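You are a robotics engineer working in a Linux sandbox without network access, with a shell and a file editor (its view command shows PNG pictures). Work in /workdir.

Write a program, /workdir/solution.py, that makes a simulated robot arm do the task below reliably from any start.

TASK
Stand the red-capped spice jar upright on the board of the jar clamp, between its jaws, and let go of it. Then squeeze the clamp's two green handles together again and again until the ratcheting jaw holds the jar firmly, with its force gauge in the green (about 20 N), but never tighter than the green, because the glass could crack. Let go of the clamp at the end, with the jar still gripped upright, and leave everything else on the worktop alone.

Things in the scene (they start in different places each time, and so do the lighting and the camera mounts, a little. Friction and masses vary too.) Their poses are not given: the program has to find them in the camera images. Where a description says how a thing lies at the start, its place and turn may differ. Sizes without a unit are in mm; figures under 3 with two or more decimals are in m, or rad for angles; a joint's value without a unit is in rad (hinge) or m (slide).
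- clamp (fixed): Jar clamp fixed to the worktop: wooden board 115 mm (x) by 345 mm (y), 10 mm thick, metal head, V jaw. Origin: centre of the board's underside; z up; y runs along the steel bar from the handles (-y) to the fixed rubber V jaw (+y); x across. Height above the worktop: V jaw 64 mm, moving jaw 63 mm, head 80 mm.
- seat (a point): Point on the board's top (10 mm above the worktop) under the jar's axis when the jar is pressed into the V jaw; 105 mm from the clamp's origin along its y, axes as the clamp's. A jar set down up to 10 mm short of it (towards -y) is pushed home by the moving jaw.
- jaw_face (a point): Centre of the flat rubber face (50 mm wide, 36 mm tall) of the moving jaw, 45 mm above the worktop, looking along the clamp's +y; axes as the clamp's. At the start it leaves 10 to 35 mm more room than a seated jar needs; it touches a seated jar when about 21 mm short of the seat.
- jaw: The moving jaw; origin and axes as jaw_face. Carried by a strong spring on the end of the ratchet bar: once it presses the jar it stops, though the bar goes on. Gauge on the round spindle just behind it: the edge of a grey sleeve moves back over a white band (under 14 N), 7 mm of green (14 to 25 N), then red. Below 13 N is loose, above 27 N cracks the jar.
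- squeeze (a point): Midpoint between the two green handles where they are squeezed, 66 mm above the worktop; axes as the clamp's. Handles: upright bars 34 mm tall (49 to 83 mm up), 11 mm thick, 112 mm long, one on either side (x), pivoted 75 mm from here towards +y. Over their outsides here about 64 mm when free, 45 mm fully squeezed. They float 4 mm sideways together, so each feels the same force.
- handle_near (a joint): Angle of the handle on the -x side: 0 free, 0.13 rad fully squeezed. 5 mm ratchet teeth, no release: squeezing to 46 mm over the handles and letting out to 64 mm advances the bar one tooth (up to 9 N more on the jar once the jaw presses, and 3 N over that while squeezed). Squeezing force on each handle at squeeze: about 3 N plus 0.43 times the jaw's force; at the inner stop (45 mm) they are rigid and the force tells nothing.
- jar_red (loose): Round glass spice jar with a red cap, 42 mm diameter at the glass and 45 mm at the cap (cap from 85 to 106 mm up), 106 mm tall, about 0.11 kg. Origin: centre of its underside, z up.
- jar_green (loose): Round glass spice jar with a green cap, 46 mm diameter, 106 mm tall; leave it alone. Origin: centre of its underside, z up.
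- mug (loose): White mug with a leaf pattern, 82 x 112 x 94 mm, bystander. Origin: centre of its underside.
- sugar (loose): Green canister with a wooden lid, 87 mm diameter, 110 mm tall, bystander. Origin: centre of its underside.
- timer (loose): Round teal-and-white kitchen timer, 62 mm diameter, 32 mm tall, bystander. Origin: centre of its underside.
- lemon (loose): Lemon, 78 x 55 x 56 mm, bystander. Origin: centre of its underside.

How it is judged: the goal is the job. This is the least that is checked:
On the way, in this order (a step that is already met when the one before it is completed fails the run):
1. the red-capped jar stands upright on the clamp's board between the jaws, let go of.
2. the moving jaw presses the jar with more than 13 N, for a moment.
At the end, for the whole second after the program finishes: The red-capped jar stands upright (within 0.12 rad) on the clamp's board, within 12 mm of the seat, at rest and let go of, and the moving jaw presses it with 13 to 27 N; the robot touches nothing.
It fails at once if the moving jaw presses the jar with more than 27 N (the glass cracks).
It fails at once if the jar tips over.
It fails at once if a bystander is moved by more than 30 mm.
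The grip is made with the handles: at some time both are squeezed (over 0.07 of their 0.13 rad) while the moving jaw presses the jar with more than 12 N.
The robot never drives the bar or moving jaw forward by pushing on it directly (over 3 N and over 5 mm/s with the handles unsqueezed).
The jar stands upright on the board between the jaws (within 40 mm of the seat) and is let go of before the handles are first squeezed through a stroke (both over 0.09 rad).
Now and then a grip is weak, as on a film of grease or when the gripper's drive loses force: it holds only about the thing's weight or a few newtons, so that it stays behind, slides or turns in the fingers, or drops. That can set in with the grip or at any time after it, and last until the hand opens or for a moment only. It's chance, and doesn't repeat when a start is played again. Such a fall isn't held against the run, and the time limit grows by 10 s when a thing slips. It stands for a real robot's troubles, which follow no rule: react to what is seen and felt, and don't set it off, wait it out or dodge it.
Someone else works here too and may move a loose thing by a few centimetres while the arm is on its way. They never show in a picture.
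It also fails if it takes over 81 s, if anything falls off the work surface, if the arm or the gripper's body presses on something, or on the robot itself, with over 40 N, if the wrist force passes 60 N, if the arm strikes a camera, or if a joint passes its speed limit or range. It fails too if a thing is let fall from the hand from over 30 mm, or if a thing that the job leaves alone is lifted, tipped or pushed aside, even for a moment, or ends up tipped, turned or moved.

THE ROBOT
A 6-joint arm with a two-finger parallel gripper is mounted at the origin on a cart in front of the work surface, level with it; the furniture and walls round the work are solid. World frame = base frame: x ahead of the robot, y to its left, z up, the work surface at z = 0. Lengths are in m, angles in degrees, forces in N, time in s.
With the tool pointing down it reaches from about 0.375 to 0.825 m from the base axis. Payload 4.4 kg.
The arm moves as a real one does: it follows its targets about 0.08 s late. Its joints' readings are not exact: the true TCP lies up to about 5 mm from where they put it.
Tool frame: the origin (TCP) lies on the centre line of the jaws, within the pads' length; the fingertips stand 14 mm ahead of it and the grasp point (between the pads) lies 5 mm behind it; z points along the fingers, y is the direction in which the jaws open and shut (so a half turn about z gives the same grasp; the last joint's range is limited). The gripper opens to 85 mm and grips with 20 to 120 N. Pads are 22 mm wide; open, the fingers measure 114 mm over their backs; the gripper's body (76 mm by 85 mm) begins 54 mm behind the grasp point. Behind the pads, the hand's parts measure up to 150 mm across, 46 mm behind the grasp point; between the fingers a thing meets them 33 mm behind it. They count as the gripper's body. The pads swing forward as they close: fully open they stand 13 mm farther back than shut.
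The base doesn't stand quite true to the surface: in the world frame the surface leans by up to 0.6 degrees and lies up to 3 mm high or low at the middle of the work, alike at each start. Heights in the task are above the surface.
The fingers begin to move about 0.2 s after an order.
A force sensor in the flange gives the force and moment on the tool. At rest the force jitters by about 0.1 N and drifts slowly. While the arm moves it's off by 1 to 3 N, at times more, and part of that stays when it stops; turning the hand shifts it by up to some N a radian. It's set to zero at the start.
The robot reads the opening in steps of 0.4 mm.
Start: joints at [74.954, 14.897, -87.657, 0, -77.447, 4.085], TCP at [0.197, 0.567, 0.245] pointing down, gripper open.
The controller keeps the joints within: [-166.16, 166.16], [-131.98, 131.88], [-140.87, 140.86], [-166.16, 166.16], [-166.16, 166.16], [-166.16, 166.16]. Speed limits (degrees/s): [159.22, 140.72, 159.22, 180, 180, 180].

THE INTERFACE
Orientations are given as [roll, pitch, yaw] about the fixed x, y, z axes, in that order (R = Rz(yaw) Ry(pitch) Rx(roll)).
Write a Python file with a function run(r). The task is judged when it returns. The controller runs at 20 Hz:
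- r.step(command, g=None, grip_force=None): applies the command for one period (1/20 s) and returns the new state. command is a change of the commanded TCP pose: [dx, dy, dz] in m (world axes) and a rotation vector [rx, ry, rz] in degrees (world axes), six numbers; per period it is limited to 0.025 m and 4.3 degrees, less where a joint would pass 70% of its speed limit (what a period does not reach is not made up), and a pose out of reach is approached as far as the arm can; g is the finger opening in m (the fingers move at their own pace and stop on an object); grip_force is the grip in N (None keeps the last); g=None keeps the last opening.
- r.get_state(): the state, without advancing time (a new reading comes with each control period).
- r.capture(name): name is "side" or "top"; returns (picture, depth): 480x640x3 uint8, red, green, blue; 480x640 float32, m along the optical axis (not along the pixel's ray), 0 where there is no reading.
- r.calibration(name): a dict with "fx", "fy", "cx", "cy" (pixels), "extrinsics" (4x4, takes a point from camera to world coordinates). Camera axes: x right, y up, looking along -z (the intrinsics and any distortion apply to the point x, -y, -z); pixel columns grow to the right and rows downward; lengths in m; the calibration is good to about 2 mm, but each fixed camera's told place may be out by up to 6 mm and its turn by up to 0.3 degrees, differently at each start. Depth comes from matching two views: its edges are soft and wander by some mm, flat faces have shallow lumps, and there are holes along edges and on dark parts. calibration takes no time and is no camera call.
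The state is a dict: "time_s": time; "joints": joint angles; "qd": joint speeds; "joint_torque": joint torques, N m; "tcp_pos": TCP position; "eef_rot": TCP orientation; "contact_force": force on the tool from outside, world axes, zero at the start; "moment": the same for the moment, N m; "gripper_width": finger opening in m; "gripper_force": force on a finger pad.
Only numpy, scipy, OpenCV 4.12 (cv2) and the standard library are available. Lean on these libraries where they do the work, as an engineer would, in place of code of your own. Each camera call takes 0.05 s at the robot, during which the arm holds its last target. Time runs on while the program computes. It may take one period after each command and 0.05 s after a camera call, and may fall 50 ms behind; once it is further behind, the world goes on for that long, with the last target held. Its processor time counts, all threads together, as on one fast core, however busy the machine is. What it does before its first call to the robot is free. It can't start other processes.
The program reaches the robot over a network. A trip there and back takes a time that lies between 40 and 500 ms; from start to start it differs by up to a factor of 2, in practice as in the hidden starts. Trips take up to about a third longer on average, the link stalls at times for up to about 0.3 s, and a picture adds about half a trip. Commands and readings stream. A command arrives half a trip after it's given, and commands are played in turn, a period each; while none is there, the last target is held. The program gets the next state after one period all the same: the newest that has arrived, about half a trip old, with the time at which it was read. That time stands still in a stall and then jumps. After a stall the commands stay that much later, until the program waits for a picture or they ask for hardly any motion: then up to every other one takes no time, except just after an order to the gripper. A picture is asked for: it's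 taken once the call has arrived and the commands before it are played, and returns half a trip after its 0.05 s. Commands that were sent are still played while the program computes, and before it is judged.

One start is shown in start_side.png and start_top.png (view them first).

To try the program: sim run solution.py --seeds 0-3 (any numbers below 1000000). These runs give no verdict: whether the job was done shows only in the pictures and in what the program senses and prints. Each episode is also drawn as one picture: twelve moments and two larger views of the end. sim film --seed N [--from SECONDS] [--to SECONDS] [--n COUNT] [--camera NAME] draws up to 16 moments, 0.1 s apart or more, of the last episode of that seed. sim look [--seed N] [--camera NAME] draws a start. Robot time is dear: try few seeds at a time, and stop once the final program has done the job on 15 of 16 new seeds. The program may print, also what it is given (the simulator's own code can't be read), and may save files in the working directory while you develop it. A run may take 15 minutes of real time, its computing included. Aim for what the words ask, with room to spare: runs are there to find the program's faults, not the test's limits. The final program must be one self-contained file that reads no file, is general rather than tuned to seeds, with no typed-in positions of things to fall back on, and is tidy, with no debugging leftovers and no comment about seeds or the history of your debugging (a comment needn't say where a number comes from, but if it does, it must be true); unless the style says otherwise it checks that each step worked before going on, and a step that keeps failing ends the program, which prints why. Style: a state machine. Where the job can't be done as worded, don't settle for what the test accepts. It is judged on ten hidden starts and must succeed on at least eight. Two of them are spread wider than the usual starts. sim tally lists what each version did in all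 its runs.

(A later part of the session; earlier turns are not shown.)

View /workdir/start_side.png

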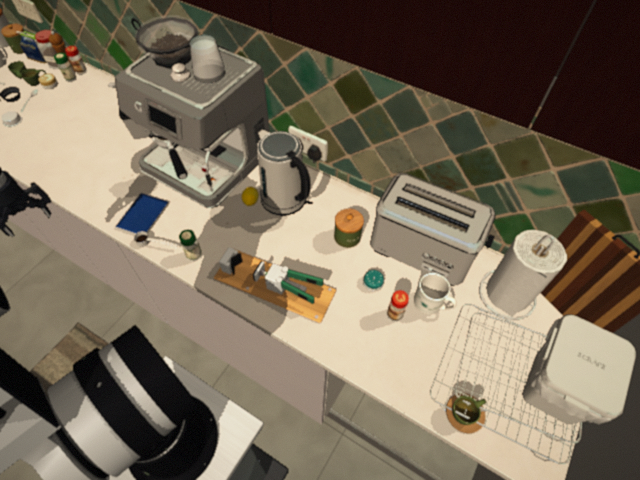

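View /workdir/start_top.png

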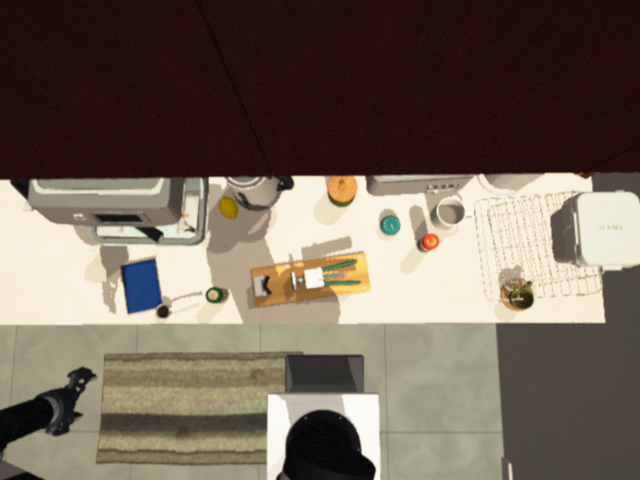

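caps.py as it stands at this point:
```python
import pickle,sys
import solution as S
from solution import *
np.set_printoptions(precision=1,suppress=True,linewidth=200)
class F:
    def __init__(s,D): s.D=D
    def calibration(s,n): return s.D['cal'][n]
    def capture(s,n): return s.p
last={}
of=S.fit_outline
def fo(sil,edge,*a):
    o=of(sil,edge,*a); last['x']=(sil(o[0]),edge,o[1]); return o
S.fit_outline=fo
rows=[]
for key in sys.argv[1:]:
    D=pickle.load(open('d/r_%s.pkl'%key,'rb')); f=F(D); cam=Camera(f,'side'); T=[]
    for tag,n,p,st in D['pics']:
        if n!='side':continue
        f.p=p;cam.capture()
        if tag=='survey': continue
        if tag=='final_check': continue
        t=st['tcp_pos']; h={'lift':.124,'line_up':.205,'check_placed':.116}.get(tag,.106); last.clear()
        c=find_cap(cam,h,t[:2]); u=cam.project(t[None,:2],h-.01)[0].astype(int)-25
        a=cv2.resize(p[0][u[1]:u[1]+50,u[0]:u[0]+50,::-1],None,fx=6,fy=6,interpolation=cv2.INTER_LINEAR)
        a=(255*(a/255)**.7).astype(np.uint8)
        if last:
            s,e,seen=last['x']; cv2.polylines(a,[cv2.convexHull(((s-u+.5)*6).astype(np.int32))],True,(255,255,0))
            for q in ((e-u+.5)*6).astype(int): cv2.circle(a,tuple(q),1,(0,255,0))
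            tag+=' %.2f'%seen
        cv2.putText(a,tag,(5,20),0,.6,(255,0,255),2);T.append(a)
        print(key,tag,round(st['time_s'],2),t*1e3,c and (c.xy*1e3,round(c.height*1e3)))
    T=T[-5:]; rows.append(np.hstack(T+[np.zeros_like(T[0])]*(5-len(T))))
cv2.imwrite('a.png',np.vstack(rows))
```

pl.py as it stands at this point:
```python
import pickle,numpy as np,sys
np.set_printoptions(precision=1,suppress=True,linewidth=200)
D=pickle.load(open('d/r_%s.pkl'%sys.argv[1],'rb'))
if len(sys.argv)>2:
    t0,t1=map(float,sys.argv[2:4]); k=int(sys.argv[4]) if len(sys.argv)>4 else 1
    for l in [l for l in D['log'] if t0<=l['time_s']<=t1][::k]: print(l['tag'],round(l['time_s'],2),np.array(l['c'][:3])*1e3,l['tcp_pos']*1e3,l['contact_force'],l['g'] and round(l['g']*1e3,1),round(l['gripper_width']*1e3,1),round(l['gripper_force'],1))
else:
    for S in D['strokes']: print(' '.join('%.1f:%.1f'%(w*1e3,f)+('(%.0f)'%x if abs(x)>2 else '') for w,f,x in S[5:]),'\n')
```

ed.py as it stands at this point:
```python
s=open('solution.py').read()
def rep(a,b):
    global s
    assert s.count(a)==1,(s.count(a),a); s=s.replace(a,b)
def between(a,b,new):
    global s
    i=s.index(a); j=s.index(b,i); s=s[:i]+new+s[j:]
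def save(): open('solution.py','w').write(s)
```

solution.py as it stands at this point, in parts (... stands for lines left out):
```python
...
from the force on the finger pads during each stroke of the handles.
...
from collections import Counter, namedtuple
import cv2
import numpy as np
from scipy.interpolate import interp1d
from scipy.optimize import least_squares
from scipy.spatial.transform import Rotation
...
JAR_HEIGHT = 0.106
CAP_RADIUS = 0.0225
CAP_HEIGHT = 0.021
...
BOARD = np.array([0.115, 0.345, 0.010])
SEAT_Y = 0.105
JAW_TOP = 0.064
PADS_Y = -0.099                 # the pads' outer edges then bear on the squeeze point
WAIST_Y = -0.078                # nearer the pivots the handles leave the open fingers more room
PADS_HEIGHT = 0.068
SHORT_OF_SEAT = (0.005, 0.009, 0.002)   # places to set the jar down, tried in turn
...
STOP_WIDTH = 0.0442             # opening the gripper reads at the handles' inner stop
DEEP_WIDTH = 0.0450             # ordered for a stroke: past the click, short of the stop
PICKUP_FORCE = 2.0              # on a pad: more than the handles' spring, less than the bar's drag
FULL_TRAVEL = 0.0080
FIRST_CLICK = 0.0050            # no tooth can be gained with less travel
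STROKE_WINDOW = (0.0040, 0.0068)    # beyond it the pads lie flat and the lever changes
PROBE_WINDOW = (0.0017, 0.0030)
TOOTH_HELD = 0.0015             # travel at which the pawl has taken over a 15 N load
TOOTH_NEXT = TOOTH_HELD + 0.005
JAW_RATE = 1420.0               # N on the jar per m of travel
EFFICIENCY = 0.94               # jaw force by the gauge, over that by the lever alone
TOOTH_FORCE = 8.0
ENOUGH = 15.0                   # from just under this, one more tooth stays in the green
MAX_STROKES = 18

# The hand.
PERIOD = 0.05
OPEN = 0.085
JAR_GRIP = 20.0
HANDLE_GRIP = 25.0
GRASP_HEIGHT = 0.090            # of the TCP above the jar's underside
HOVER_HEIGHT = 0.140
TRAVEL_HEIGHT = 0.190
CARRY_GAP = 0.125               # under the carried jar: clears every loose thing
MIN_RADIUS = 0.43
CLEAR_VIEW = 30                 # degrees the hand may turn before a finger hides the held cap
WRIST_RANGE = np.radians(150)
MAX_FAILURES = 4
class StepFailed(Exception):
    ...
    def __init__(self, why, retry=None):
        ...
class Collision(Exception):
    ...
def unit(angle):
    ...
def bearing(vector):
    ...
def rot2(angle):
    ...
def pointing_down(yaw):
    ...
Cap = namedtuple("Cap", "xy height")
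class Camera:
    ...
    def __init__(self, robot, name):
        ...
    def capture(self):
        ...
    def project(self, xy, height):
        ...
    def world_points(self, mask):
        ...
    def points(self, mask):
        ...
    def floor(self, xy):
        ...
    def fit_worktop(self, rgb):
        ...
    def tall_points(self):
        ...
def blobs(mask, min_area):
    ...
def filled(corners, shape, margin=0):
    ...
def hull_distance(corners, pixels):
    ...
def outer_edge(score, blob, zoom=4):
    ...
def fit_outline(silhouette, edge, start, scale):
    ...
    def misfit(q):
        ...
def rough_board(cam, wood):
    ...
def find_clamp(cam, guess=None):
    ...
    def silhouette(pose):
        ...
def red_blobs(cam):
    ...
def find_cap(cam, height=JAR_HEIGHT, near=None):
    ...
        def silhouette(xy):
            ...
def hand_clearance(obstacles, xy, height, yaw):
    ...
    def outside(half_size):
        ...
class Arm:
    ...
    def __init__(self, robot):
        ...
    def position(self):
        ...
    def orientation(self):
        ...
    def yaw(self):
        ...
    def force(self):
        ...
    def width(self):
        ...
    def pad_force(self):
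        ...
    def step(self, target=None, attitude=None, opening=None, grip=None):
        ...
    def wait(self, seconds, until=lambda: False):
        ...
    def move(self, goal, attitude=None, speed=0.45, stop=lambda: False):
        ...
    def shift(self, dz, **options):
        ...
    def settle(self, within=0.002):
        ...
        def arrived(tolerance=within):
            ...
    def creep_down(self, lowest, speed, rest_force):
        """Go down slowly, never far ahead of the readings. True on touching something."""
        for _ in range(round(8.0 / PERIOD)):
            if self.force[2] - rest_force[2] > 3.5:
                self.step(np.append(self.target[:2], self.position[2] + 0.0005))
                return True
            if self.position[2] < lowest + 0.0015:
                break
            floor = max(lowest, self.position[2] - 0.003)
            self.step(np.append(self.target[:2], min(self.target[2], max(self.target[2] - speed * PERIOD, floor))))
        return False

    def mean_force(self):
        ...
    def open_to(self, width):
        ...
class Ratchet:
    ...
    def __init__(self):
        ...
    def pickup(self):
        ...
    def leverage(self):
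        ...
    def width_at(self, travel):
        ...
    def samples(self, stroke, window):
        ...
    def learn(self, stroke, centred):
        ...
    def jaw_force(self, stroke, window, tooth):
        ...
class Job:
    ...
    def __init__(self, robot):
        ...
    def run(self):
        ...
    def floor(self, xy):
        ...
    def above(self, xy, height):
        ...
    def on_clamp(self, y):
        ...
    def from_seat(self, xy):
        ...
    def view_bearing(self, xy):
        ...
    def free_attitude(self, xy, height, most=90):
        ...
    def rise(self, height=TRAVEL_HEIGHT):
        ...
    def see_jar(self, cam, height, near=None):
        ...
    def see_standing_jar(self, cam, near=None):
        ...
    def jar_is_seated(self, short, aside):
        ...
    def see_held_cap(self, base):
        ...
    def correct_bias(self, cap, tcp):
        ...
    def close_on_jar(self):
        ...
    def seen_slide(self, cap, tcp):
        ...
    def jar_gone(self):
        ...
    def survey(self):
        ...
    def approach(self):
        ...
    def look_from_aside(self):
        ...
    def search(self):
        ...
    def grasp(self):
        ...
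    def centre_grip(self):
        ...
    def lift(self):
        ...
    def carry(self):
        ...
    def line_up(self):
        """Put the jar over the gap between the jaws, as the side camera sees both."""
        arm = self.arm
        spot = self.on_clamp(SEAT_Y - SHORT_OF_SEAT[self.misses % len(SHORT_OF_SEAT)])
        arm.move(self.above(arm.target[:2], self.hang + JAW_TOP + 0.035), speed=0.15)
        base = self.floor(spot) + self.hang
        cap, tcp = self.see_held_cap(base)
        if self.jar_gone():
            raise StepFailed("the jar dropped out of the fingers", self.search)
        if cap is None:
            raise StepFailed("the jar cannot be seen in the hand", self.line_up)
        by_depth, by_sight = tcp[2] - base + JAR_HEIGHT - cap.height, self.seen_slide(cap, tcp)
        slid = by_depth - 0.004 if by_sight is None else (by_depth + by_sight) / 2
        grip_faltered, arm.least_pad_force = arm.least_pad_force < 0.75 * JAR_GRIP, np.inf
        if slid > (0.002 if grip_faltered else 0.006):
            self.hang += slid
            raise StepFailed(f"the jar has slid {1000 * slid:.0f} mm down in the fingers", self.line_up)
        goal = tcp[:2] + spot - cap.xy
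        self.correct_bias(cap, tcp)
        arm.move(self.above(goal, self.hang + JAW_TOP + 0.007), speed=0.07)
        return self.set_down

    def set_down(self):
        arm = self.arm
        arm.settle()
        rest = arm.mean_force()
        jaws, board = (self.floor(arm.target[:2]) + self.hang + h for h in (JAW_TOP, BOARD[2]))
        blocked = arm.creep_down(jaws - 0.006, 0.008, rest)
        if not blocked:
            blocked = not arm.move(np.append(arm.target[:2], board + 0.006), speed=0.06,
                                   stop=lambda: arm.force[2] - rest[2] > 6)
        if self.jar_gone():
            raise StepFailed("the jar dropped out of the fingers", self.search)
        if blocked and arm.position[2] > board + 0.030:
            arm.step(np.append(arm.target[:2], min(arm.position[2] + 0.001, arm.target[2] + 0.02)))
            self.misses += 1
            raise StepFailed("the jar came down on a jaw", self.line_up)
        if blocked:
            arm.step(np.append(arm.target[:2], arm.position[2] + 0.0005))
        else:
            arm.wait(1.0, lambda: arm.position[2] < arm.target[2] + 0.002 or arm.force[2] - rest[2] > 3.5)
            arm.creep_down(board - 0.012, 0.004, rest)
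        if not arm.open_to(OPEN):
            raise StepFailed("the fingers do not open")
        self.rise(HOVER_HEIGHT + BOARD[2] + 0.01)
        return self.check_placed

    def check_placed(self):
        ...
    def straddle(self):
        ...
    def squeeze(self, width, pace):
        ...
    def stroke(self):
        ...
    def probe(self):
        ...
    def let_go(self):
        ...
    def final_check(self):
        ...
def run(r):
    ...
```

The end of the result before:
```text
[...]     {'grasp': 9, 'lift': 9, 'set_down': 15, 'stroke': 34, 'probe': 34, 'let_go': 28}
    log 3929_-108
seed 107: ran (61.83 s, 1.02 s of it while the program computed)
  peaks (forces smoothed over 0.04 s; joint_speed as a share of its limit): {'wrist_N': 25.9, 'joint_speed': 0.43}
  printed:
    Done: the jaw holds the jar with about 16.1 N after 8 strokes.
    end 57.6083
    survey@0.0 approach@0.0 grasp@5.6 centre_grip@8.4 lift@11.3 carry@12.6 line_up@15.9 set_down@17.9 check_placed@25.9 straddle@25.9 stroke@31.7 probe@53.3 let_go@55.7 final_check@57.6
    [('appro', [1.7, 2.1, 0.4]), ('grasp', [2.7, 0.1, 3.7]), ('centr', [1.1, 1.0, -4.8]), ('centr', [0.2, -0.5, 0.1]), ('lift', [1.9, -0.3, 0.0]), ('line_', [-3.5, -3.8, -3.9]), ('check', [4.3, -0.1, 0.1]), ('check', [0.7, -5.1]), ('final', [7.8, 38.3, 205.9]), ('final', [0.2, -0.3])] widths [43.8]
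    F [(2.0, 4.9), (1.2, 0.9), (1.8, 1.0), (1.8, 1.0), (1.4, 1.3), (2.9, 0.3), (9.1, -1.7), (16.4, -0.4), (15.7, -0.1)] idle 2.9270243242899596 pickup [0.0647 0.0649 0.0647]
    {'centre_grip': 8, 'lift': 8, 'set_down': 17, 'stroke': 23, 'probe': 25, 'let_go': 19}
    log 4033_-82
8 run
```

```bash
cd /workdir; sed -i 's/T=T\[-5:\]/T=T[:5]/' caps.py; python3 caps.py 4128_-1 4136_293 4330_68; python3 - <<'E'
import pickle,glob,numpy as np
for fn in sorted(glob.glob('d/r_*')):
    L=pickle.load(open(fn,'rb'))['log']
    g=[l for l in L if l['tag']=='lift'][0]; sd=[l for l in L if l['tag']=='set_down' and l['g']>.08 and l['gripper_width']<.046][-1]
    print(fn,(g['tcp_pos']*1e3).round(),round(g['eef_rot'][2]),(sd['tcp_pos']*1e3).round(),'dz %.1f'%((sd['tcp_pos'][2]-g['tcp_pos'][2])*1e3),'minpad %.1f'%min(l['gripper_force'] for l in L if l['tag'] in('carry','line_up')))
E
```

View /workdir/a.png

```text
4128_-1 approach 1.00 5.08 [ 453.2 -247.3  143.4] (array([ 450.1, -267.3]), 107)
4128_-1 approach 1.00 6.53 [ 456.9 -264.9  143.2] (array([ 450.5, -267.4]), 106)
4128_-1 grasp 0.58 9.0 [ 456.2 -264.7   93.3] (array([ 450.7, -252.6]), 128)
4128_-1 centre_grip 0.58 10.13 [ 456.2 -264.7   93.2] (array([ 449.7, -265.7]), 122)
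4128_-1 centre_grip 0.58 12.07 [ 453.8 -277.5   92.5] (array([ 449.3, -265.7]), 119)
4128_-1 lift 0.58 13.22 [ 455.4 -278.4  111.9] (array([ 451.3, -266.2]), 131)
4128_-1 line_up 1.00 17.11 [589.8   1.7 187.3] (array([582. ,  13.4]), 200)
4128_-1 check_placed 1.00 26.77 [595.6   1.3 167.3] (array([586.9,  14.9]), 113)
4136_293 approach 0.96 4.53 [574.3 280.8 141.1] (array([597. , 298.3]), 100)
4136_293 approach 1.00 6.55 [599.4 306.7 141.2] (array([596.6, 297.1]), 104)
4136_293 line_up 1.00 14.0 [574.1 128.1 189.4] (array([569.3, 121.5]), 203)
4136_293 check_placed 1.00 23.72 [578.1 126.5 166.9] (array([570.4, 119.7]), 115)
4330_68 approach 1.00 5.33 [ 564.4 -315.6  146. ] (array([ 533.2, -313. ]), 102)
4330_68 approach 1.00 6.94 [ 539.3 -304.1  144.9] (array([ 533.2, -312.9]), 103)
4330_68 grasp 0.88 9.68 [ 539.7 -304.4   96.2] (array([ 532.5, -309.8]), 106)
4330_68 centre_grip 0.88 10.78 [ 540.1 -303.8   96.4] (array([ 534. , -313.3]), 103)
4330_68 centre_grip 1.00 12.85 [ 541.4 -307.7   96.4] (array([ 533.6, -313.5]), 104)
4330_68 lift 1.00 13.96 [ 542.2 -308.1  114.7] (array([ 534.6, -313.7]), 123)
4330_68 line_up 1.00 18.38 [474.4 117.4 190.4] (array([465.1, 104.8]), 195)
4330_68 line_up 1.00 19.29 [476.7 118.7 201.3] (array([472.9, 112.3]), 212)
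4330_68 check_placed 1.00 30.37 [474.9 120.5 167.1] (array([464.8, 108. ]), 108)
d/r_3929_-108.pkl [592. 231.  94.] 46 [618. -29. 104.] dz 10.5 minpad 21.2
d/r_3955_167.pkl [484. 260.  84.] 52 [515. 103.  94.] dz 9.8 minpad 20.6
d/r_4018_-78.pkl [385. 238.  91.] 58 [524.  62. 100.] dz 9.6 minpad 20.6
d/r_4033_-82.pkl [ 563. -281.   94.] 10 [556. 159. 103.] dz 8.3 minpad 20.5
d/r_4072_240.pkl [ 524. -289.   92.] 11 [568. 125. 102.] dz 10.7 minpad 24.3
d/r_4128_-1.pkl [ 454. -278.   93.] -6 [594.   1. 100.] dz 7.8 minpad 20.6
d/r_4136_293.pkl [598. 305.  90.] 90 [576. 126. 100.] dz 10.5 minpad 20.5
d/r_4330_68.pkl [ 541. -308.   96.] 11 [473. 120.  99.] dz 2.5 minpad 20.5
```

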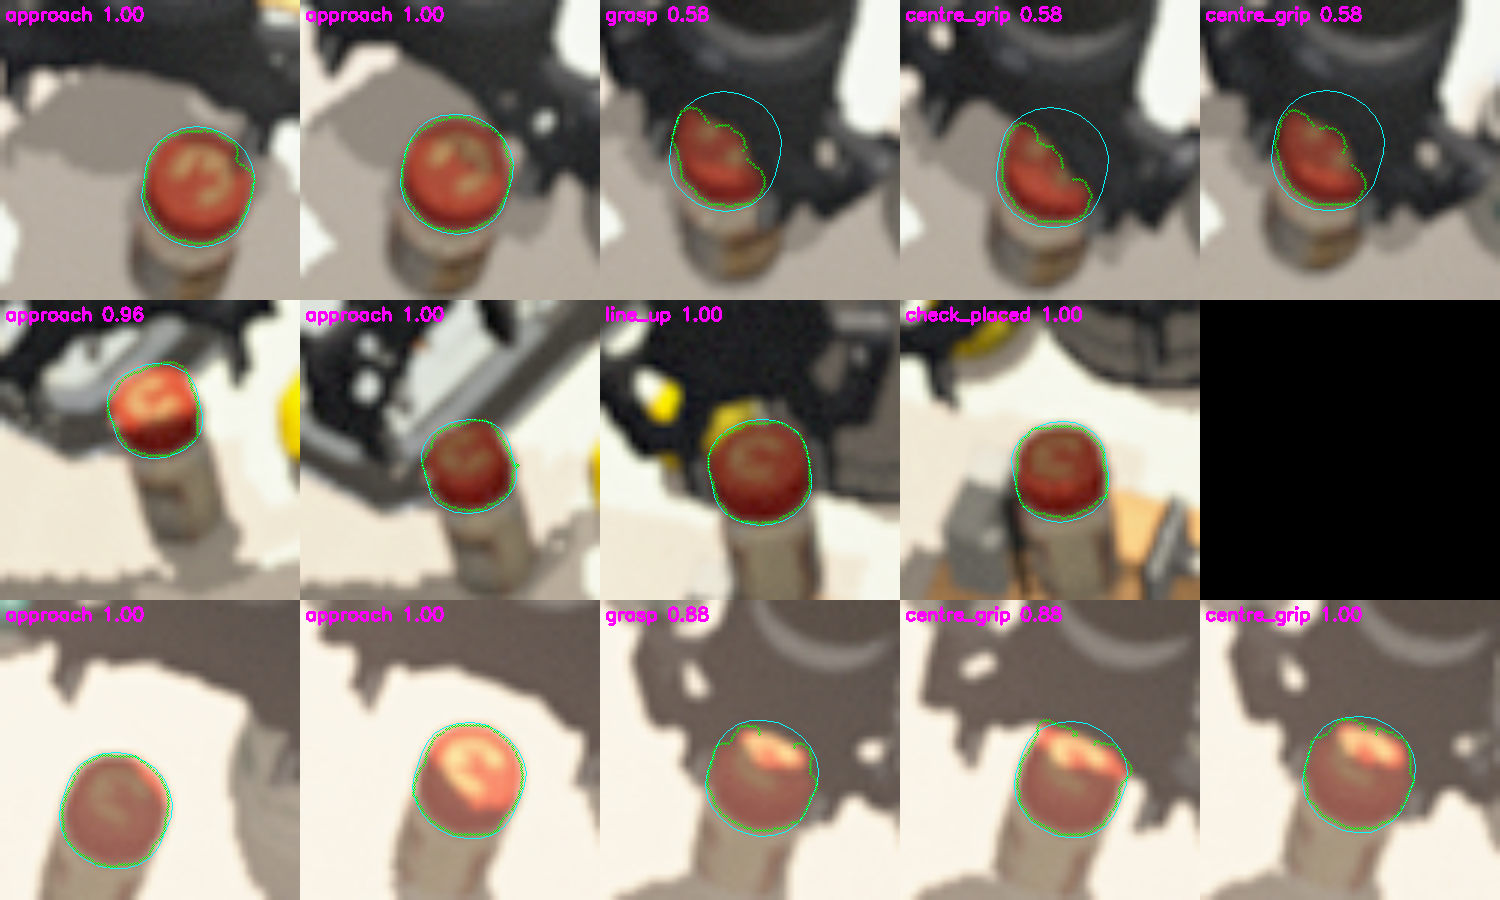

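```bash
cd /workdir; python3 pl.py 4330_68 25 29.6 3; python3 pl.py 4072_240 9.8 12.6 3;  python3 pl.py 4072_240 24 26.5 4
```

```text
set_down 25.0 [ 0.   0.  -0.2] [473.8 119.7 114. ] [ 0.3  0.5 -0.9] 25.0 43.8 20.6
set_down 25.15 [ 0.   0.  -0.2] [474.1 119.8 113.8] [-0.2  0.6 -1. ] 25.0 43.8 20.6
set_down 25.29 [ 0.   0.  -0.2] [474.3 119.8 113.4] [-0.2  0.6 -0.6] 25.0 43.8 20.6
set_down 25.43 [ 0.   0.  -0.2] [474.2 119.8 112.7] [-0.5  0.5 -0.6] 25.0 43.8 20.6
set_down 25.59 [ 0.   0.  -0.2] [473.5 119.6 111.5] [-0.1  0.7 -1. ] 25.0 43.8 20.6
set_down 25.75 [ 0.   0.  -0.2] [473.7 119.7 111. ] [ 0.4  0.8 -1.2] 25.0 43.8 20.6
set_down 25.9 [ 0.   0.  -0.2] [473.9 119.7 110.6] [ 0.7  0.5 -1. ] 25.0 43.8 20.6
set_down 26.02 [ 0.   0.  -0.2] [474.1 119.8 110.3] [-0.1  0.5 -1. ] 25.0 43.8 20.6
set_down 26.19 [ 0.   0.  -0.2] [474.4 119.9 109.8] [-0.1  0.1 -1.1] 25.0 43.8 20.6
set_down 26.33 [ 0.   0.  -0.2] [473.7 119.7 108.7] [ 0.   0.3 -1.2] 25.0 43.8 20.6
set_down 26.5 [ 0.   0.  -0.2] [473.6 119.6 108. ] [ 0.7  0.3 -0.4] 25.0 43.8 20.6
set_down 26.65 [ 0.   0.  -0.2] [473.8 119.7 107.5] [ 0.6  0.  -0.5] 25.0 43.8 20.6
set_down 26.78 [ 0.   0.  -0.2] [474.  119.8 107.2] [ 0.5  0.3 -0.6] 25.0 43.8 20.6
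set_down 26.92 [ 0.   0.  -0.2] [474.1 119.9 106.7] [-0.   0.2 -0.2] 25.0 43.8 20.6
set_down 27.09 [ 0.   0.  -0.2] [474.  120.2 106. ] [-0.6  0.5 -0.7] 25.0 43.8 20.6
set_down 27.25 [ 0.   0.  -0.2] [473.4 119.9 105. ] [0.1 0.2 2.1] 25.0 43.8 20.8
set_down 27.4 [ 0.   0.  -0.2] [473.6 120.  104.6] [0.1 0.4 2.6] 25.0 43.8 21.0
set_down 27.54 [ 0.   0.  -0.2] [473.8 120.1 104.2] [-0.3  0.6  2.3] 25.0 43.8 21.2
set_down 27.68 [ 0.   0.  -0.2] [474.  120.1 103.7] [-0.4  0.7  2. ] 25.0 43.8 21.4
set_down 27.85 [ 0.   0.  -0.2] [474.2 120.2 103.2] [-0.5  0.9  1.6] 25.0 43.8 21.7
set_down 28.0 [ 0.   0.  -0.2] [473.6 120.  102.1] [0.8 0.5 2.4] 25.0 43.8 22.2
set_down 28.15 [ 0.   0.  -0.2] [473.5 120.  101.5] [0.5 0.4 2. ] 25.0 43.8 22.5
set_down 28.28 [ 0.   0.  -0.2] [473.7 120.1 101.1] [-0.2 -0.1  1.5] 25.0 43.8 22.7
set_down 28.44 [ 0.   0.  -0.2] [473.8 120.1 100.6] [-0.7  0.4  2.6] 25.0 43.8 23.0
set_down 28.6 [0. 0. 0.] [474.1 120.2 100.1] [-0.7 -0.   2.5] 25.0 43.8 23.2
set_down 28.73 [0. 0. 0.] [473.8 120.1  99.4] [ 0.8 -0.1  2.5] 85.0 43.8 23.6
set_down 28.88 [0. 0. 0.] [473.5 120.   98.9] [ 1.3  0.3 10. ] 85.0 43.8 24.4
set_down 29.03 [0. 0. 0.] [473.5 120.   98.9] [ 0.7 -0.3  1. ] 85.0 55.6 0.0
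set_down 29.2 [0. 0. 0.] [473.4 120.   98.9] [ 0.5 -0.4  0.6] 85.0 79.2 0.0
set_down 29.35 [0.  0.  0.1] [473.4 120.   98.9] [ 0.3 -0.2  0.5] 85.0 85.0 0.0
set_down 29.49 [0.  0.  3.6] [473.4 120.   98.9] [ 0.4 -0.1  0.4] 85.0 85.0 0.0
centre_grip 9.8 [ 0.  -0.1  0. ] [ 524.3 -288.7   91.5] [ 4.6  0.1 -0.2] 70.0 70.1 0.0
centre_grip 9.93 [ 0.  -0.1  0. ] [ 524.3 -288.7   91.5] [ 4.2  0.  -0.2] 70.0 70.1 0.0
centre_grip 10.08 [0. 0. 0.] [ 524.3 -288.7   91.5] [ 4.3  0.4 -0.4] 52.0 70.1 0.0
centre_grip 10.22 [0. 0. 0.] [ 524.3 -288.8   91.5] [ 4.5  0.2 -0.3] 40.0 70.1 0.0
centre_grip 10.36 [0. 0. 0.] [ 524.3 -288.7   91.5] [ 4.2 -0.1 -0.2] 25.0 69.3 0.0
centre_grip 10.55 [0. 0. 0.] [ 524.3 -288.7   91.5] [ 4.3  0.1 -0.1] 25.0 48.4 0.0
centre_grip 11.07 [0. 0. 0.] [ 524.3 -288.8   91.5] [ 5.  -0.8  5.7] 25.0 43.8 20.1
lift 11.22 [0.  0.  1.3] [ 524.4 -288.8   91.5] [ 5.1 -0.9  5.9] 25.0 43.8 20.1
lift 11.34 [0.  0.  2.7] [ 524.3 -288.8   91.5] [ 4.9 -1.2  5.9] 25.0 43.8 20.1
lift 11.53 [0.  0.  1.3] [ 524.4 -288.8   91.6] [ 4.7 -0.3  1.4] 25.0 43.8 20.0
lift 11.68 [0. 0. 0.] [ 521.4 -287.4   95.5] [ 3.4  0.2 -1.7] 25.0 43.8 20.6
lift 11.81 [0. 0. 0.] [ 523.9 -288.6  104.6] [ 4.5 -0.1  0.6] 25.0 44.2 12.7
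lift 11.97 [0. 0. 0.] [ 525.9 -289.5  109.3] [ 5.   0.  -1.1] 25.0 43.8 24.3
carry 12.47 [0.  0.  0.8] [ 524.9 -290.5  109.2] [ 4.8 -0.3 -0.8] 25.0 43.8 24.3
set_down 24.04 [ 0.   0.  -0.2] [566.9 125.  108.5] [ 2.3  0.7 -1.6] 25.0 43.8 24.3
set_down 24.28 [ 0.   0.  -0.2] [567.2 125.1 107.6] [ 2.   0.5 -0.9] 25.0 43.8 24.3
set_down 24.49 [ 0.   0.  -0.2] [567.5 125.2 107.3] [ 2.2  1.  -0.5] 25.0 43.8 24.3
set_down 24.69 [ 0.   0.  -0.2] [567.8 125.3 106.7] [ 2.5  0.6 -0.6] 25.0 43.8 24.3
set_down 24.9 [ 0.   0.  -0.2] [567.2 125.1 105.4] [ 2.9  1.2 -0.7] 25.0 43.8 24.3
set_down 25.08 [ 0.   0.  -0.2] [567.1 125.1 104.5] [ 1.5  0.8 -0.4] 25.0 43.8 24.3
set_down 25.3 [ 0.   0.  -0.2] [567.3 125.2 103.9] [ 1.6  0.5 -0.9] 25.0 43.8 24.3
set_down 25.45 [ 0.   0.  -0.2] [567.5 125.2 103.5] [ 2.   0.3 -1.2] 25.0 43.8 24.3
set_down 25.69 [ 0.   0.  -0.2] [567.8 125.3 102.7] [ 2.   0.4 -1. ] 25.0 43.8 24.3
set_down 25.9 [0. 0. 0.] [567.9 125.3 102.3] [ 1.1 -0.5 21.2] 85.0 43.8 26.1
set_down 26.08 [0. 0. 0.] [568.1 125.4 102.3] [-1.3 -0.3 23.1] 85.0 43.8 26.3
set_down 26.28 [0. 0. 0.] [568.  125.3 102.3] [-1.  -0.2 23. ] 85.0 43.8 26.3
set_down 26.48 [0. 0. 0.] [568.  125.3 102.2] [2.2 0.7 0.4] 85.0 69.0 0.0
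```

```bash
cd /workdir; python3 - <<'E'
import pickle,glob,numpy as np
o=[]
for fn in sorted(glob.glob('d/r_*')+glob.glob('old/r_*')):
    L=[l for l in pickle.load(open(fn,'rb'))['log'] if l['tag']=='set_down']
    if not L: continue
    i=[k for k,l in enumerate(L) if l['c'][2]<-1e-4][0]; rest=np.mean([l['contact_force'][2] for l in L[i-3:i]]); zend=min(l['tcp_pos'][2] for l in L)
    o.append(round(max(l['contact_force'][2]-rest for l in L[i:] if l['tcp_pos'][2]>zend+.008 and l['gripper_width']<.046 and l['g']<.03),1))
print(sorted(map(float,o)))
E
python3 - <<'E'
from ed import *
rep("self.force[2] - rest_force[2] > 3.5","self.force[2] - rest_force[2] > TOUCH")
rep("arm.force[2] - rest[2] > 3.5","arm.force[2] - rest[2] > TOUCH")
rep("JAR_GRIP = 20.0\n","TOUCH = 2.6                     # above the sensor's wander, below what a slippery grip passes on\nJAR_GRIP = 20.0\n")
rep("(0.002 if grip_faltered else 0.006)","(0.004 if grip_faltered else 0.009)")
save()
E
python3 gauge.py; sed -n '1,/^class Job/p' solution.py
```

```text
[0.3, 0.7, 0.7, 0.9, 0.9, 0.9, 0.9, 1.0, 1.1, 1.1, 1.1, 1.3, 1.3, 1.4, 1.5, 1.5, 1.5, 1.6, 1.6, 8.9]
d/r_4128_-1.pkl est 22.4 compression 13.2 mm -> 20.7 N green left 0.06 -> 24.3 N bar 30.5
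d/r_4330_68.pkl est 18.9 compression 10.6 mm -> 16.7 N green left 0.47 -> 19.8 N bar 25.4
d/r_4136_293.pkl est 19.5 compression 10.1 mm -> 15.8 N green left 0.46 -> 19.9 N bar 34.3
d/r_3929_-108.pkl est 21.8 compression 13.8 mm -> 21.6 N green left 0.21 -> 22.7 N bar 25.2
d/r_4033_-82.pkl est 16.1 compression -20.9 mm -> -32.8 N green left inf -> -inf N bar 10.3
d/r_3955_167.pkl est 16.6 compression 9.5 mm -> 14.9 N green left 0.52 -> 19.3 N bar 20.0
d/r_4072_240.pkl est 17.4 compression 10.4 mm -> 16.4 N green left 0.59 -> 18.5 N bar 35.3
d/r_4018_-78.pkl est 17.8 compression 9.6 mm -> 15.0 N green left 0.77 -> 16.5 N bar 34.5
[18.8095315 11.0424787       -inf] [ 0.         15.56103484         nan]
"""Stand the red-capped jar in the jar clamp and ratchet the jaw into the green.

The cameras find the clamp and the jar. The jar in the hand is lined up with the seat in
one and the same camera, so that calibration errors cancel. The jaw's force is worked out
from the force on the finger pads during each stroke of the handles.

Units: m, N, s, rad. A "height" is measured above the worktop.
"""
from collections import Counter, namedtuple

import cv2
import numpy as np
from scipy.interpolate import interp1d
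from scipy.optimize import least_squares
from scipy.spatial.transform import Rotation

# The jar.
JAR_HEIGHT = 0.106
CAP_RADIUS = 0.0225
CAP_HEIGHT = 0.021

# The clamp, in its own frame.
BOARD = np.array([0.115, 0.345, 0.010])
SEAT_Y = 0.105
JAW_TOP = 0.064
PADS_Y = -0.099                 # the pads' outer edges then bear on the squeeze point
WAIST_Y = -0.078                # nearer the pivots the handles leave the open fingers more room
PADS_HEIGHT = 0.068
SHORT_OF_SEAT = (0.005, 0.009, 0.002)   # places to set the jar down, tried in turn

# The ratchet. "Travel" is the driving pawl's, from where it picks up the bar.
STOP_WIDTH = 0.0442             # opening the gripper reads at the handles' inner stop
DEEP_WIDTH = 0.0450             # ordered for a stroke: past the click, short of the stop
PICKUP_FORCE = 2.0              # on a pad: more than the handles' spring, less than the bar's drag
FULL_TRAVEL = 0.0080
FIRST_CLICK = 0.0050            # no tooth can be gained with less travel
STROKE_WINDOW = (0.0040, 0.0068)    # beyond it the pads lie flat and the lever changes
PROBE_WINDOW = (0.0017, 0.0030)
TOOTH_HELD = 0.0015             # travel at which the pawl has taken over a 15 N load
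TOOTH_NEXT = TOOTH_HELD + 0.005
JAW_RATE = 1420.0               # N on the jar per m of travel
EFFICIENCY = 0.94               # jaw force by the gauge, over that by the lever alone
TOOTH_FORCE = 8.0
ENOUGH = 15.0                   # from just under this, one more tooth stays in the green
MAX_STROKES = 18

# The hand.
PERIOD = 0.05
OPEN = 0.085
TOUCH = 2.6                     # above the sensor's wander, below what a slippery grip passes on
JAR_GRIP = 20.0
HANDLE_GRIP = 25.0
GRASP_HEIGHT = 0.090            # of the TCP above the jar's underside
HOVER_HEIGHT = 0.140
TRAVEL_HEIGHT = 0.190
CARRY_GAP = 0.125               # under the carried jar: clears every loose thing
MIN_RADIUS = 0.43
CLEAR_VIEW = 30                 # degrees the hand may turn before a finger hides the held cap
WRIST_RANGE = np.radians(150)
MAX_FAILURES = 4


class StepFailed(Exception):
    """A step did not work; `retry` is the state to go on from, or None to give up."""

    def __init__(self, why, retry=None):
        super().__init__(why)
        self.retry = retry


class Collision(Exception):
    """The wrist met a force that no step calls for."""


def unit(angle):
    return np.array([np.cos(angle), np.sin(angle)])


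def bearing(vector):
    return np.arctan2(vector[1], vector[0])


def rot2(angle):
    return np.column_stack([unit(angle), unit(angle + np.pi / 2)])


def pointing_down(yaw):
    """Tool orientation whose fingers open across the direction `yaw`."""
    return Rotation.from_euler("xyz", [np.pi, 0.0, yaw])


# ---------------------------------------------------------------------------- vision

Cap = namedtuple("Cap", "xy height")


class Camera:
    """A fixed camera. All it measures is in its own, slightly wrong, world frame."""

    def __init__(self, robot, name):
        self.robot, self.name = robot, name
        cal = robot.calibration(name)
        self.focal = np.array([cal["fx"], -cal["fy"]])
        self.centre = np.array([cal["cx"], cal["cy"]])
        pose = np.array(cal["extrinsics"], float)
        self.axes, self.place = pose[:3, :3], pose[:3, 3]
        self.rgb = self.depth = self.hsv = self.plane = self.white = None
        self.bias = np.zeros(2)     # where this camera sees a thing, less where the arm finds it

    def capture(self):
        """Take a picture, with the light's tint taken out so that the worktop is grey."""
        rgb, self.depth = self.robot.capture(self.name)
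        if self.plane is None:
            self.fit_worktop(rgb)
        self.rgb = cv2.transform(rgb, np.diag(self.white.min() / self.white))
        self.hsv = cv2.cvtColor(self.rgb, cv2.COLOR_RGB2HSV)

    def project(self, xy, height):
        local = (np.column_stack([xy, self.floor(xy) + height]) - self.place) @ self.axes
        return local[:, :2] / -local[:, 2:] * self.focal + self.centre

    def world_points(self, mask):
        v, u = np.nonzero(mask & (self.depth > 0))
        rays = np.column_stack([(np.column_stack([u, v]) - self.centre) / self.focal, -np.ones(len(u))])
        return self.place + rays @ self.axes.T * self.depth[v, u, None]

    def points(self, mask):
        """Rows of x, y, height for the pixels in the mask."""
        points = self.world_points(mask)
        points[:, 2] -= self.floor(points[:, :2])
        return points

    def floor(self, xy):
        return xy @ self.plane[:2] + self.plane[2]

    def fit_worktop(self, rgb):
        grid = np.zeros(self.depth.shape, bool)
        grid[::4, ::4] = self.depth[::4, ::4] > 0
        p = self.world_points(grid)
        worktop = (abs(p[:, 2]) < 0.025) & (np.hypot(p[:, 0], p[:, 1]) < 0.85) & (p[:, 0] > 0.375)
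        self.white = np.median(rgb[grid][worktop], axis=0)
        p = p[worktop]
        design = np.column_stack([p[:, :2], np.ones(len(p))])
        self.plane = least_squares(lambda k: design @ k - p[:, 2], np.zeros(3), lambda k: design,
                                   loss="cauchy", f_scale=0.003).x

    def tall_points(self):
        """Points high enough to be in the hand's way, without the strays at depth steps."""
        kernel = np.ones((3, 3), np.uint8)
        nearest = cv2.erode(np.where(self.depth > 0, self.depth, np.float32(9)), kernel)
        p = self.points(cv2.dilate(self.depth, kernel) - nearest < 0.06)
        p[:, :2] -= self.bias
        return p[(p[:, 2] > 0.06) & (p[:, 2] < 0.42) & (p[:, 0] > 0.3) & (np.hypot(p[:, 0], p[:, 1]) < 0.95)]


def blobs(mask, min_area):
    _, labels, stats, _ = cv2.connectedComponentsWithStats(mask.astype(np.uint8))
    return [labels == i for i in 1 + np.nonzero(stats[1:, cv2.CC_STAT_AREA] >= min_area)[0]]


def filled(corners, shape, margin=0):
    """Mask of the corners' convex hull, grown by a margin in pixels."""
    mask = cv2.fillConvexPoly(np.zeros(shape, np.uint8), cv2.convexHull(np.rint(corners).astype(np.int32)), 1)
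    return cv2.dilate(mask, np.ones((2 * margin + 1,) * 2, np.uint8)) > 0


def hull_distance(corners, pixels):
    """Signed distance of the pixels from the corners' convex hull, negative inside."""
    hull = corners[cv2.convexHull(corners.astype(np.float32), returnPoints=False)[:, 0]]
    edges = np.roll(hull, -1, axis=0) - hull
    normals = np.column_stack([edges[:, 1], -edges[:, 0]]) / np.linalg.norm(edges, axis=1)[:, None]
    return (pixels @ normals.T - (normals * hull).sum(axis=1)).max(axis=1)


def outer_edge(score, blob, zoom=4):
    """Sub-pixel points where the score falls through a half, on the blob's convex outline."""
    x, y, w, h = cv2.boundingRect(blob.astype(np.uint8))
    left, top = max(x - 3, 0), max(y - 3, 0)
    window = np.s_[top:y + h + 3, left:x + w + 3]
    near = cv2.dilate(blob[window].astype(np.uint8), np.ones((3, 3), np.uint8))
    fine = cv2.resize(score[window] * near, None, fx=zoom, fy=zoom)
    contours, _ = cv2.findContours((fine > 0.5).astype(np.uint8), cv2.RETR_EXTERNAL, cv2.CHAIN_APPROX_NONE)
    longest = max(map(len, contours))
    edge = (np.vstack([c for c in contours if len(c) > longest / 4])[::2, 0] + 0.5) / zoom - 0.5 + [left, top]
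    return edge[hull_distance(edge, edge) > -1.2]


def fit_outline(silhouette, edge, start, scale):
    """Fit a convex shape to edge points. Returns its pose and the share of its outline seen."""
    def misfit(q):
        return np.append(hull_distance(silhouette(q[:-1]), edge) - q[-1], q[-1] + 0.3)

    # The last unknown is how many pixels the blurred edge lies outside the true one.
    free = np.full(len(start), np.inf)
    fit = least_squares(misfit, np.append(start, -0.3), loss="cauchy", f_scale=0.6, x_scale=np.append(scale, 1.0),
                        bounds=(np.append(-free, -0.9), np.append(free, 0.3)))
    pose = fit.x[:-1]
    matched = edge[abs(fit.fun[:-1]) < 0.8] - silhouette(pose).mean(axis=0)
    sectors, _ = np.histogram(bearing(matched.T), bins=24, range=(-np.pi, np.pi))
    return pose, np.mean(sectors > 0)


def rough_board(cam, wood):
    """x, y and yaw of the patch of wood, at the board's height, that is nearest its size."""
    candidates = []
    for blob in blobs(wood, 500):
        p = cam.points(blob)
        p = p[abs(p[:, 2] - BOARD[2]) < 0.012]
        if len(p) > 400:
            centre, size, degrees = cv2.minAreaRect(p[:, :2].astype(np.float32))
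            yaw = np.radians(degrees + 90 * (size[0] > size[1]))
            candidates.append((abs(np.sort(size) - BOARD[:2]).sum(), np.append(centre, yaw)))
    return min(candidates, key=lambda c: c[0])[1] if candidates else None


def find_clamp(cam, guess=None):
    """The clamp's x, y and yaw from its board's outline and what stands on it, or None."""
    hue, saturation, value = cv2.split(cam.hsv)
    brownish = (hue >= 8) & (hue <= 38) & (value > 45)
    wood = brownish & (saturation > 65)
    box = np.array([[x, y, z] for x in (-0.5, 0.5) for y in (-0.5, 0.5) for z in (0.5, 1)]) * BOARD

    def silhouette(pose):
        return cam.project(box[:, :2] @ rot2(pose[2]).T + pose[:2], box[:, 2])

    pose = rough_board(cam, wood) if guess is None else guess
    if pose is None:
        return None
    blob = wood & filled(silhouette(pose), wood.shape, 10)
    if blob.sum() < 500:
        return None
    around = cv2.dilate(blob.astype(np.uint8), np.ones((11, 11), np.uint8)).astype(bool) & ~blob
    low, high = np.median(saturation[around]), np.median(saturation[blob])
    score = ((saturation - low) / (high - low) * brownish).astype(np.float32)
    # A shrinking margin sheds yellow or brown things that touch the board in the picture.
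    for margin in (7, 3, 1):
        edge = outer_edge(score, blob & filled(silhouette(pose), blob.shape, margin))
        pose, seen = fit_outline(silhouette, edge, pose, [0.003, 0.003, 0.02])

    p = cam.points(filled(silhouette(pose), blob.shape, 7))
    local = (p[:, :2] - pose[:2]) @ rot2(pose[2])
    raised = local[(abs(local) < BOARD[:2] / 2).all(axis=1) & (p[:, 2] > 0.04), 1]
    if seen < 0.35 or len(raised) < 100:
        return None
    # The handles stand over one end of the board; the same stretch at the other is the gap between the jaws.
    pose[2] += np.pi * (np.sum(abs(raised - 0.095) < 0.02) > np.sum(abs(raised + 0.095) < 0.02))
    return pose


def red_blobs(cam):
    hue, saturation, value = cv2.split(cam.hsv)
    return blobs(((hue < 9) | (hue > 170)) & (saturation > 70) & (value > 35), 30)


def find_cap(cam, height=JAR_HEIGHT, near=None):
    """The upright red cap whose top is at about this height, and near a place if one is given.

    The cap's place is fitted for the given height; its height is the depth picture's own.
    """
    red = cam.rgb[..., 0].astype(np.float32) - cam.rgb[..., 1:].max(axis=2)
    contrast = red / np.maximum(cv2.dilate(red, np.ones((5, 5), np.uint8)), 30)
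    purity = red / (cam.rgb[..., 0] + np.float32(25))       # alike in sun and shade
    rim = CAP_RADIUS * unit(np.linspace(0, 2 * np.pi, 24, endpoint=False)).T
    rims, heights = np.vstack([rim, rim]), np.repeat([height - CAP_HEIGHT, height], len(rim))
    found = []
    for blob in red_blobs(cam):
        p = cam.points(blob)
        if not 10 < len(p) < 900:
            continue
        middle = np.median(p, axis=0)
        if not -0.05 < middle[2] - height < 0.025 or np.hypot(*middle[:2]) > 0.85:
            continue
        if near is not None and np.linalg.norm(middle[:2] - near) > 0.09:
            continue
        cap_purity = np.quantile(purity[blob], 0.7)
        if cap_purity < 0.2:
            continue

        def silhouette(xy):
            return cam.project(rims + xy, heights)

        # The hand may hide the cap's far side, so the near side is fitted first.
        edge = outer_edge(np.maximum(contrast, purity / cap_purity), blob)
        ray = middle - cam.place
        xy = middle[:2] + ray[:2] * (height - 0.005 - middle[2]) / ray[2]
        upward = edge @ np.subtract(*cam.project(np.array([xy, xy]), np.array([height, 0.0])))
        xy, _ = fit_outline(silhouette, edge[upward < np.quantile(upward, 0.6)], xy, [0.003, 0.003])
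        xy, seen = fit_outline(silhouette, edge, xy, [0.003, 0.003])
        top = cam.points(filled(cam.project(0.55 * rim + xy, height), blob.shape))[:, 2]
        if seen > 0.45 and len(top) > 5:
            found.append((seen, Cap(xy, np.median(top))))
    return max(found, key=lambda f: f[0])[1] if found else None


def hand_clearance(obstacles, xy, height, yaw):
    """Room round the open hand as it comes straight down until its TCP is at this height."""
    p = obstacles[np.linalg.norm(obstacles[:, :2] - xy, axis=1) < 0.13]
    local, above = abs((p[:, :2] - xy) @ rot2(yaw)), p[:, 2] - height

    def outside(half_size):
        beyond = local - half_size
        return np.linalg.norm(np.maximum(beyond, 0), axis=1) + np.minimum(beyond.max(axis=1), 0)

    fingers = np.where(above > -0.025, outside([0.015, 0.060]), 1.0)
    hand = np.where(above > 0.020, np.minimum(outside([0.020, 0.076]), np.hypot(*local.T) - 0.045), 1.0)
    room = np.sort(np.minimum(fingers, hand))
    return room[3] if len(room) > 3 else 1.0       # a few stray points are no obstacle


# ---------------------------------------------------------------------------- motion

class Arm:
    """Streams small steps to the robot and keeps count of the commanded pose."""

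    def __init__(self, robot):
        self.robot = robot
        self.state = robot.get_state()
        self.home = self.position
        self.target, self.attitude = self.position, self.orientation
        self.force_limit = 50.0
        self.least_pad_force = np.inf

    @property
    def position(self):
        return np.array(self.state["tcp_pos"])

    @property
    def orientation(self):
        return Rotation.from_euler("xyz", self.state["eef_rot"], degrees=True)

    @property
    def yaw(self):
        return self.attitude.as_euler("xyz")[2]

    @property
    def force(self):
        return np.array(self.state["contact_force"])

    @property
    def width(self):
        return self.state["gripper_width"]

    @property
    def pad_force(self):
        return self.state["gripper_force"]

    def step(self, target=None, attitude=None, opening=None, grip=None):
        target = self.target if target is None else target
        attitude = self.attitude if attitude is None else attitude
        turn = (attitude * self.attitude.inv()).as_rotvec(degrees=True)
        self.state = self.robot.step([*(target - self.target), *turn], opening, grip)
        self.target, self.attitude = target, attitude
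        self.least_pad_force = min(self.least_pad_force, self.pad_force)
        if np.linalg.norm(self.force) > self.force_limit:
            raise Collision(f"{np.linalg.norm(self.force):.0f} N at the wrist")

    def wait(self, seconds, until=lambda: False):
        """Hold still; True as soon as the condition is met."""
        for _ in range(round(seconds / PERIOD)):
            if until():
                return True
            self.step()
        return until()

    def move(self, goal, attitude=None, speed=0.45, stop=lambda: False):
        """Ease along a line, bent outwards where it nears the base. False if stopped early."""
        start, turn_from = self.target, self.attitude
        turn = ((turn_from if attitude is None else attitude) * turn_from.inv()).as_rotvec()
        line = np.linspace(start, goal, 41)
        radius, along = np.hypot(line[:, 0], line[:, 1]), np.linspace(0, 1, len(line))
        bow = max(min(MIN_RADIUS, radius[0], radius[-1]) - radius.min(), 0.0)
        line[:, :2] *= (1 + 4 * bow * along * (1 - along) / radius)[:, None]
        arc = np.append(0, np.cumsum(np.linalg.norm(np.diff(line, axis=0), axis=1) + 1e-9))
        seconds = max(1.875 * max(arc[-1] / speed, np.linalg.norm(turn) / 1.3), 3.0 * np.sqrt(arc[-1]), 0.2)
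        t = np.linspace(0, 1, int(np.ceil(seconds / PERIOD)) + 1)[1:]
        share = t ** 3 * (10 - 15 * t + 6 * t ** 2)
        for point, s in zip(interp1d(arc / arc[-1], line, axis=0)(share.clip(0, 1)), share):
            self.step(point, Rotation.from_rotvec(turn * s) * turn_from)
            if stop():
                return False
        return True

    def shift(self, dz, **options):
        return self.move(self.target + [0, 0, dz], **options)

    def settle(self, within=0.002):
        """Wait for the arm to arrive, and make up what the controller left out."""
        goal, attitude = self.target, self.attitude

        def arrived(tolerance=within):
            return (np.linalg.norm(self.position - goal) < tolerance and abs(self.state["qd"]).max() < 1.0
                    and (self.orientation * attitude.inv()).magnitude() < 0.02)

        for _ in range(3):
            if self.wait(1.5, arrived) or arrived(0.005):
                return
            self.target, self.attitude = self.position, self.orientation
            self.move(goal, attitude, speed=0.1)
        raise StepFailed(f"the arm does not reach {goal.round(3)}")

    def creep_down(self, lowest, speed, rest_force):
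        """Go down slowly, never far ahead of the readings. True on touching something."""
        for _ in range(round(8.0 / PERIOD)):
            if self.force[2] - rest_force[2] > TOUCH:
                self.step(np.append(self.target[:2], self.position[2] + 0.0005))
                return True
            if self.position[2] < lowest + 0.0015:
                break
            floor = max(lowest, self.position[2] - 0.003)
            self.step(np.append(self.target[:2], min(self.target[2], max(self.target[2] - speed * PERIOD, floor))))
        return False

    def mean_force(self):
        readings = []
        for _ in range(3):
            self.step()
            readings.append(self.force)
        return np.mean(readings, axis=0)

    def open_to(self, width):
        self.step(opening=width)
        return self.wait(2.0, lambda: self.width > width - 0.002)


# ---------------------------------------------------------------------------- ratchet

class Ratchet:
    """Works out the jaw's force from strokes: rows of opening and pad force while closing."""

    def __init__(self):
        self.pickups = []
        self.idle = 3.6             # pad force of a stroke with the jaw unloaded: an upper bound at first

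    @property
    def pickup(self):
        """Opening at which the pawl picks up the bar."""
        return np.median(self.pickups or [0.064])

    @property
    def leverage(self):
        """Pawl travel per change of opening, and so pad force per jaw force."""
        return FULL_TRAVEL / (self.pickup - STOP_WIDTH)

    def width_at(self, travel):
        return self.pickup - travel / self.leverage

    def samples(self, stroke, window):
        travel = (self.pickup - stroke[:, 0]) * self.leverage
        closing = travel >= np.maximum.accumulate(travel)       # friction turns round if the fingers give way
        inside = closing & (travel >= window[0]) & (travel <= window[1])
        return travel[inside], stroke[inside, 1]

    def learn(self, stroke, centred):
        """Take the idle force and the lever from a whole stroke in which the pawl drove the bar."""
        width, force = stroke[:, 0], stroke[:, 1]
        first = np.argmax(force > PICKUP_FORCE)
        if first == 0 or not 0.058 < width[first] < 0.071 or width.min() > 0.048:
            return
        middle = force[(width > 0.048) & (width < 0.056)]
        if len(middle) >= 4 and np.median(middle) > PICKUP_FORCE:
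            self.idle = min(self.idle, np.median(middle))
        if centred and len(self.pickups) < 3 and width[first - 1] - width[first] < 0.002:
            self.pickups.append(np.interp(PICKUP_FORCE, force[first - 1:first + 1], width[first - 1:first + 1]))

    def jaw_force(self, stroke, window, tooth):
        """Force that the jaw keeps on the tooth at this travel; None if the stroke doesn't tell."""
        travel, force = self.samples(stroke, window)
        if len(force) < 2:
            return None
        return np.median(EFFICIENCY * (force - self.idle) / self.leverage + JAW_RATE * (tooth - travel))


# ---------------------------------------------------------------------------- the job

class Job:
/workdir/gauge.py:26: RuntimeWarning: divide by zero encountered in scalar divide
  comp=out[0][0]-out[1][0]; ratio=out[1][1]/out[0][1]
numpy/_core/_methods.py:190: RuntimeWarning: invalid value encountered in subtract
  x = asanyarray(arr - arrmean)
```

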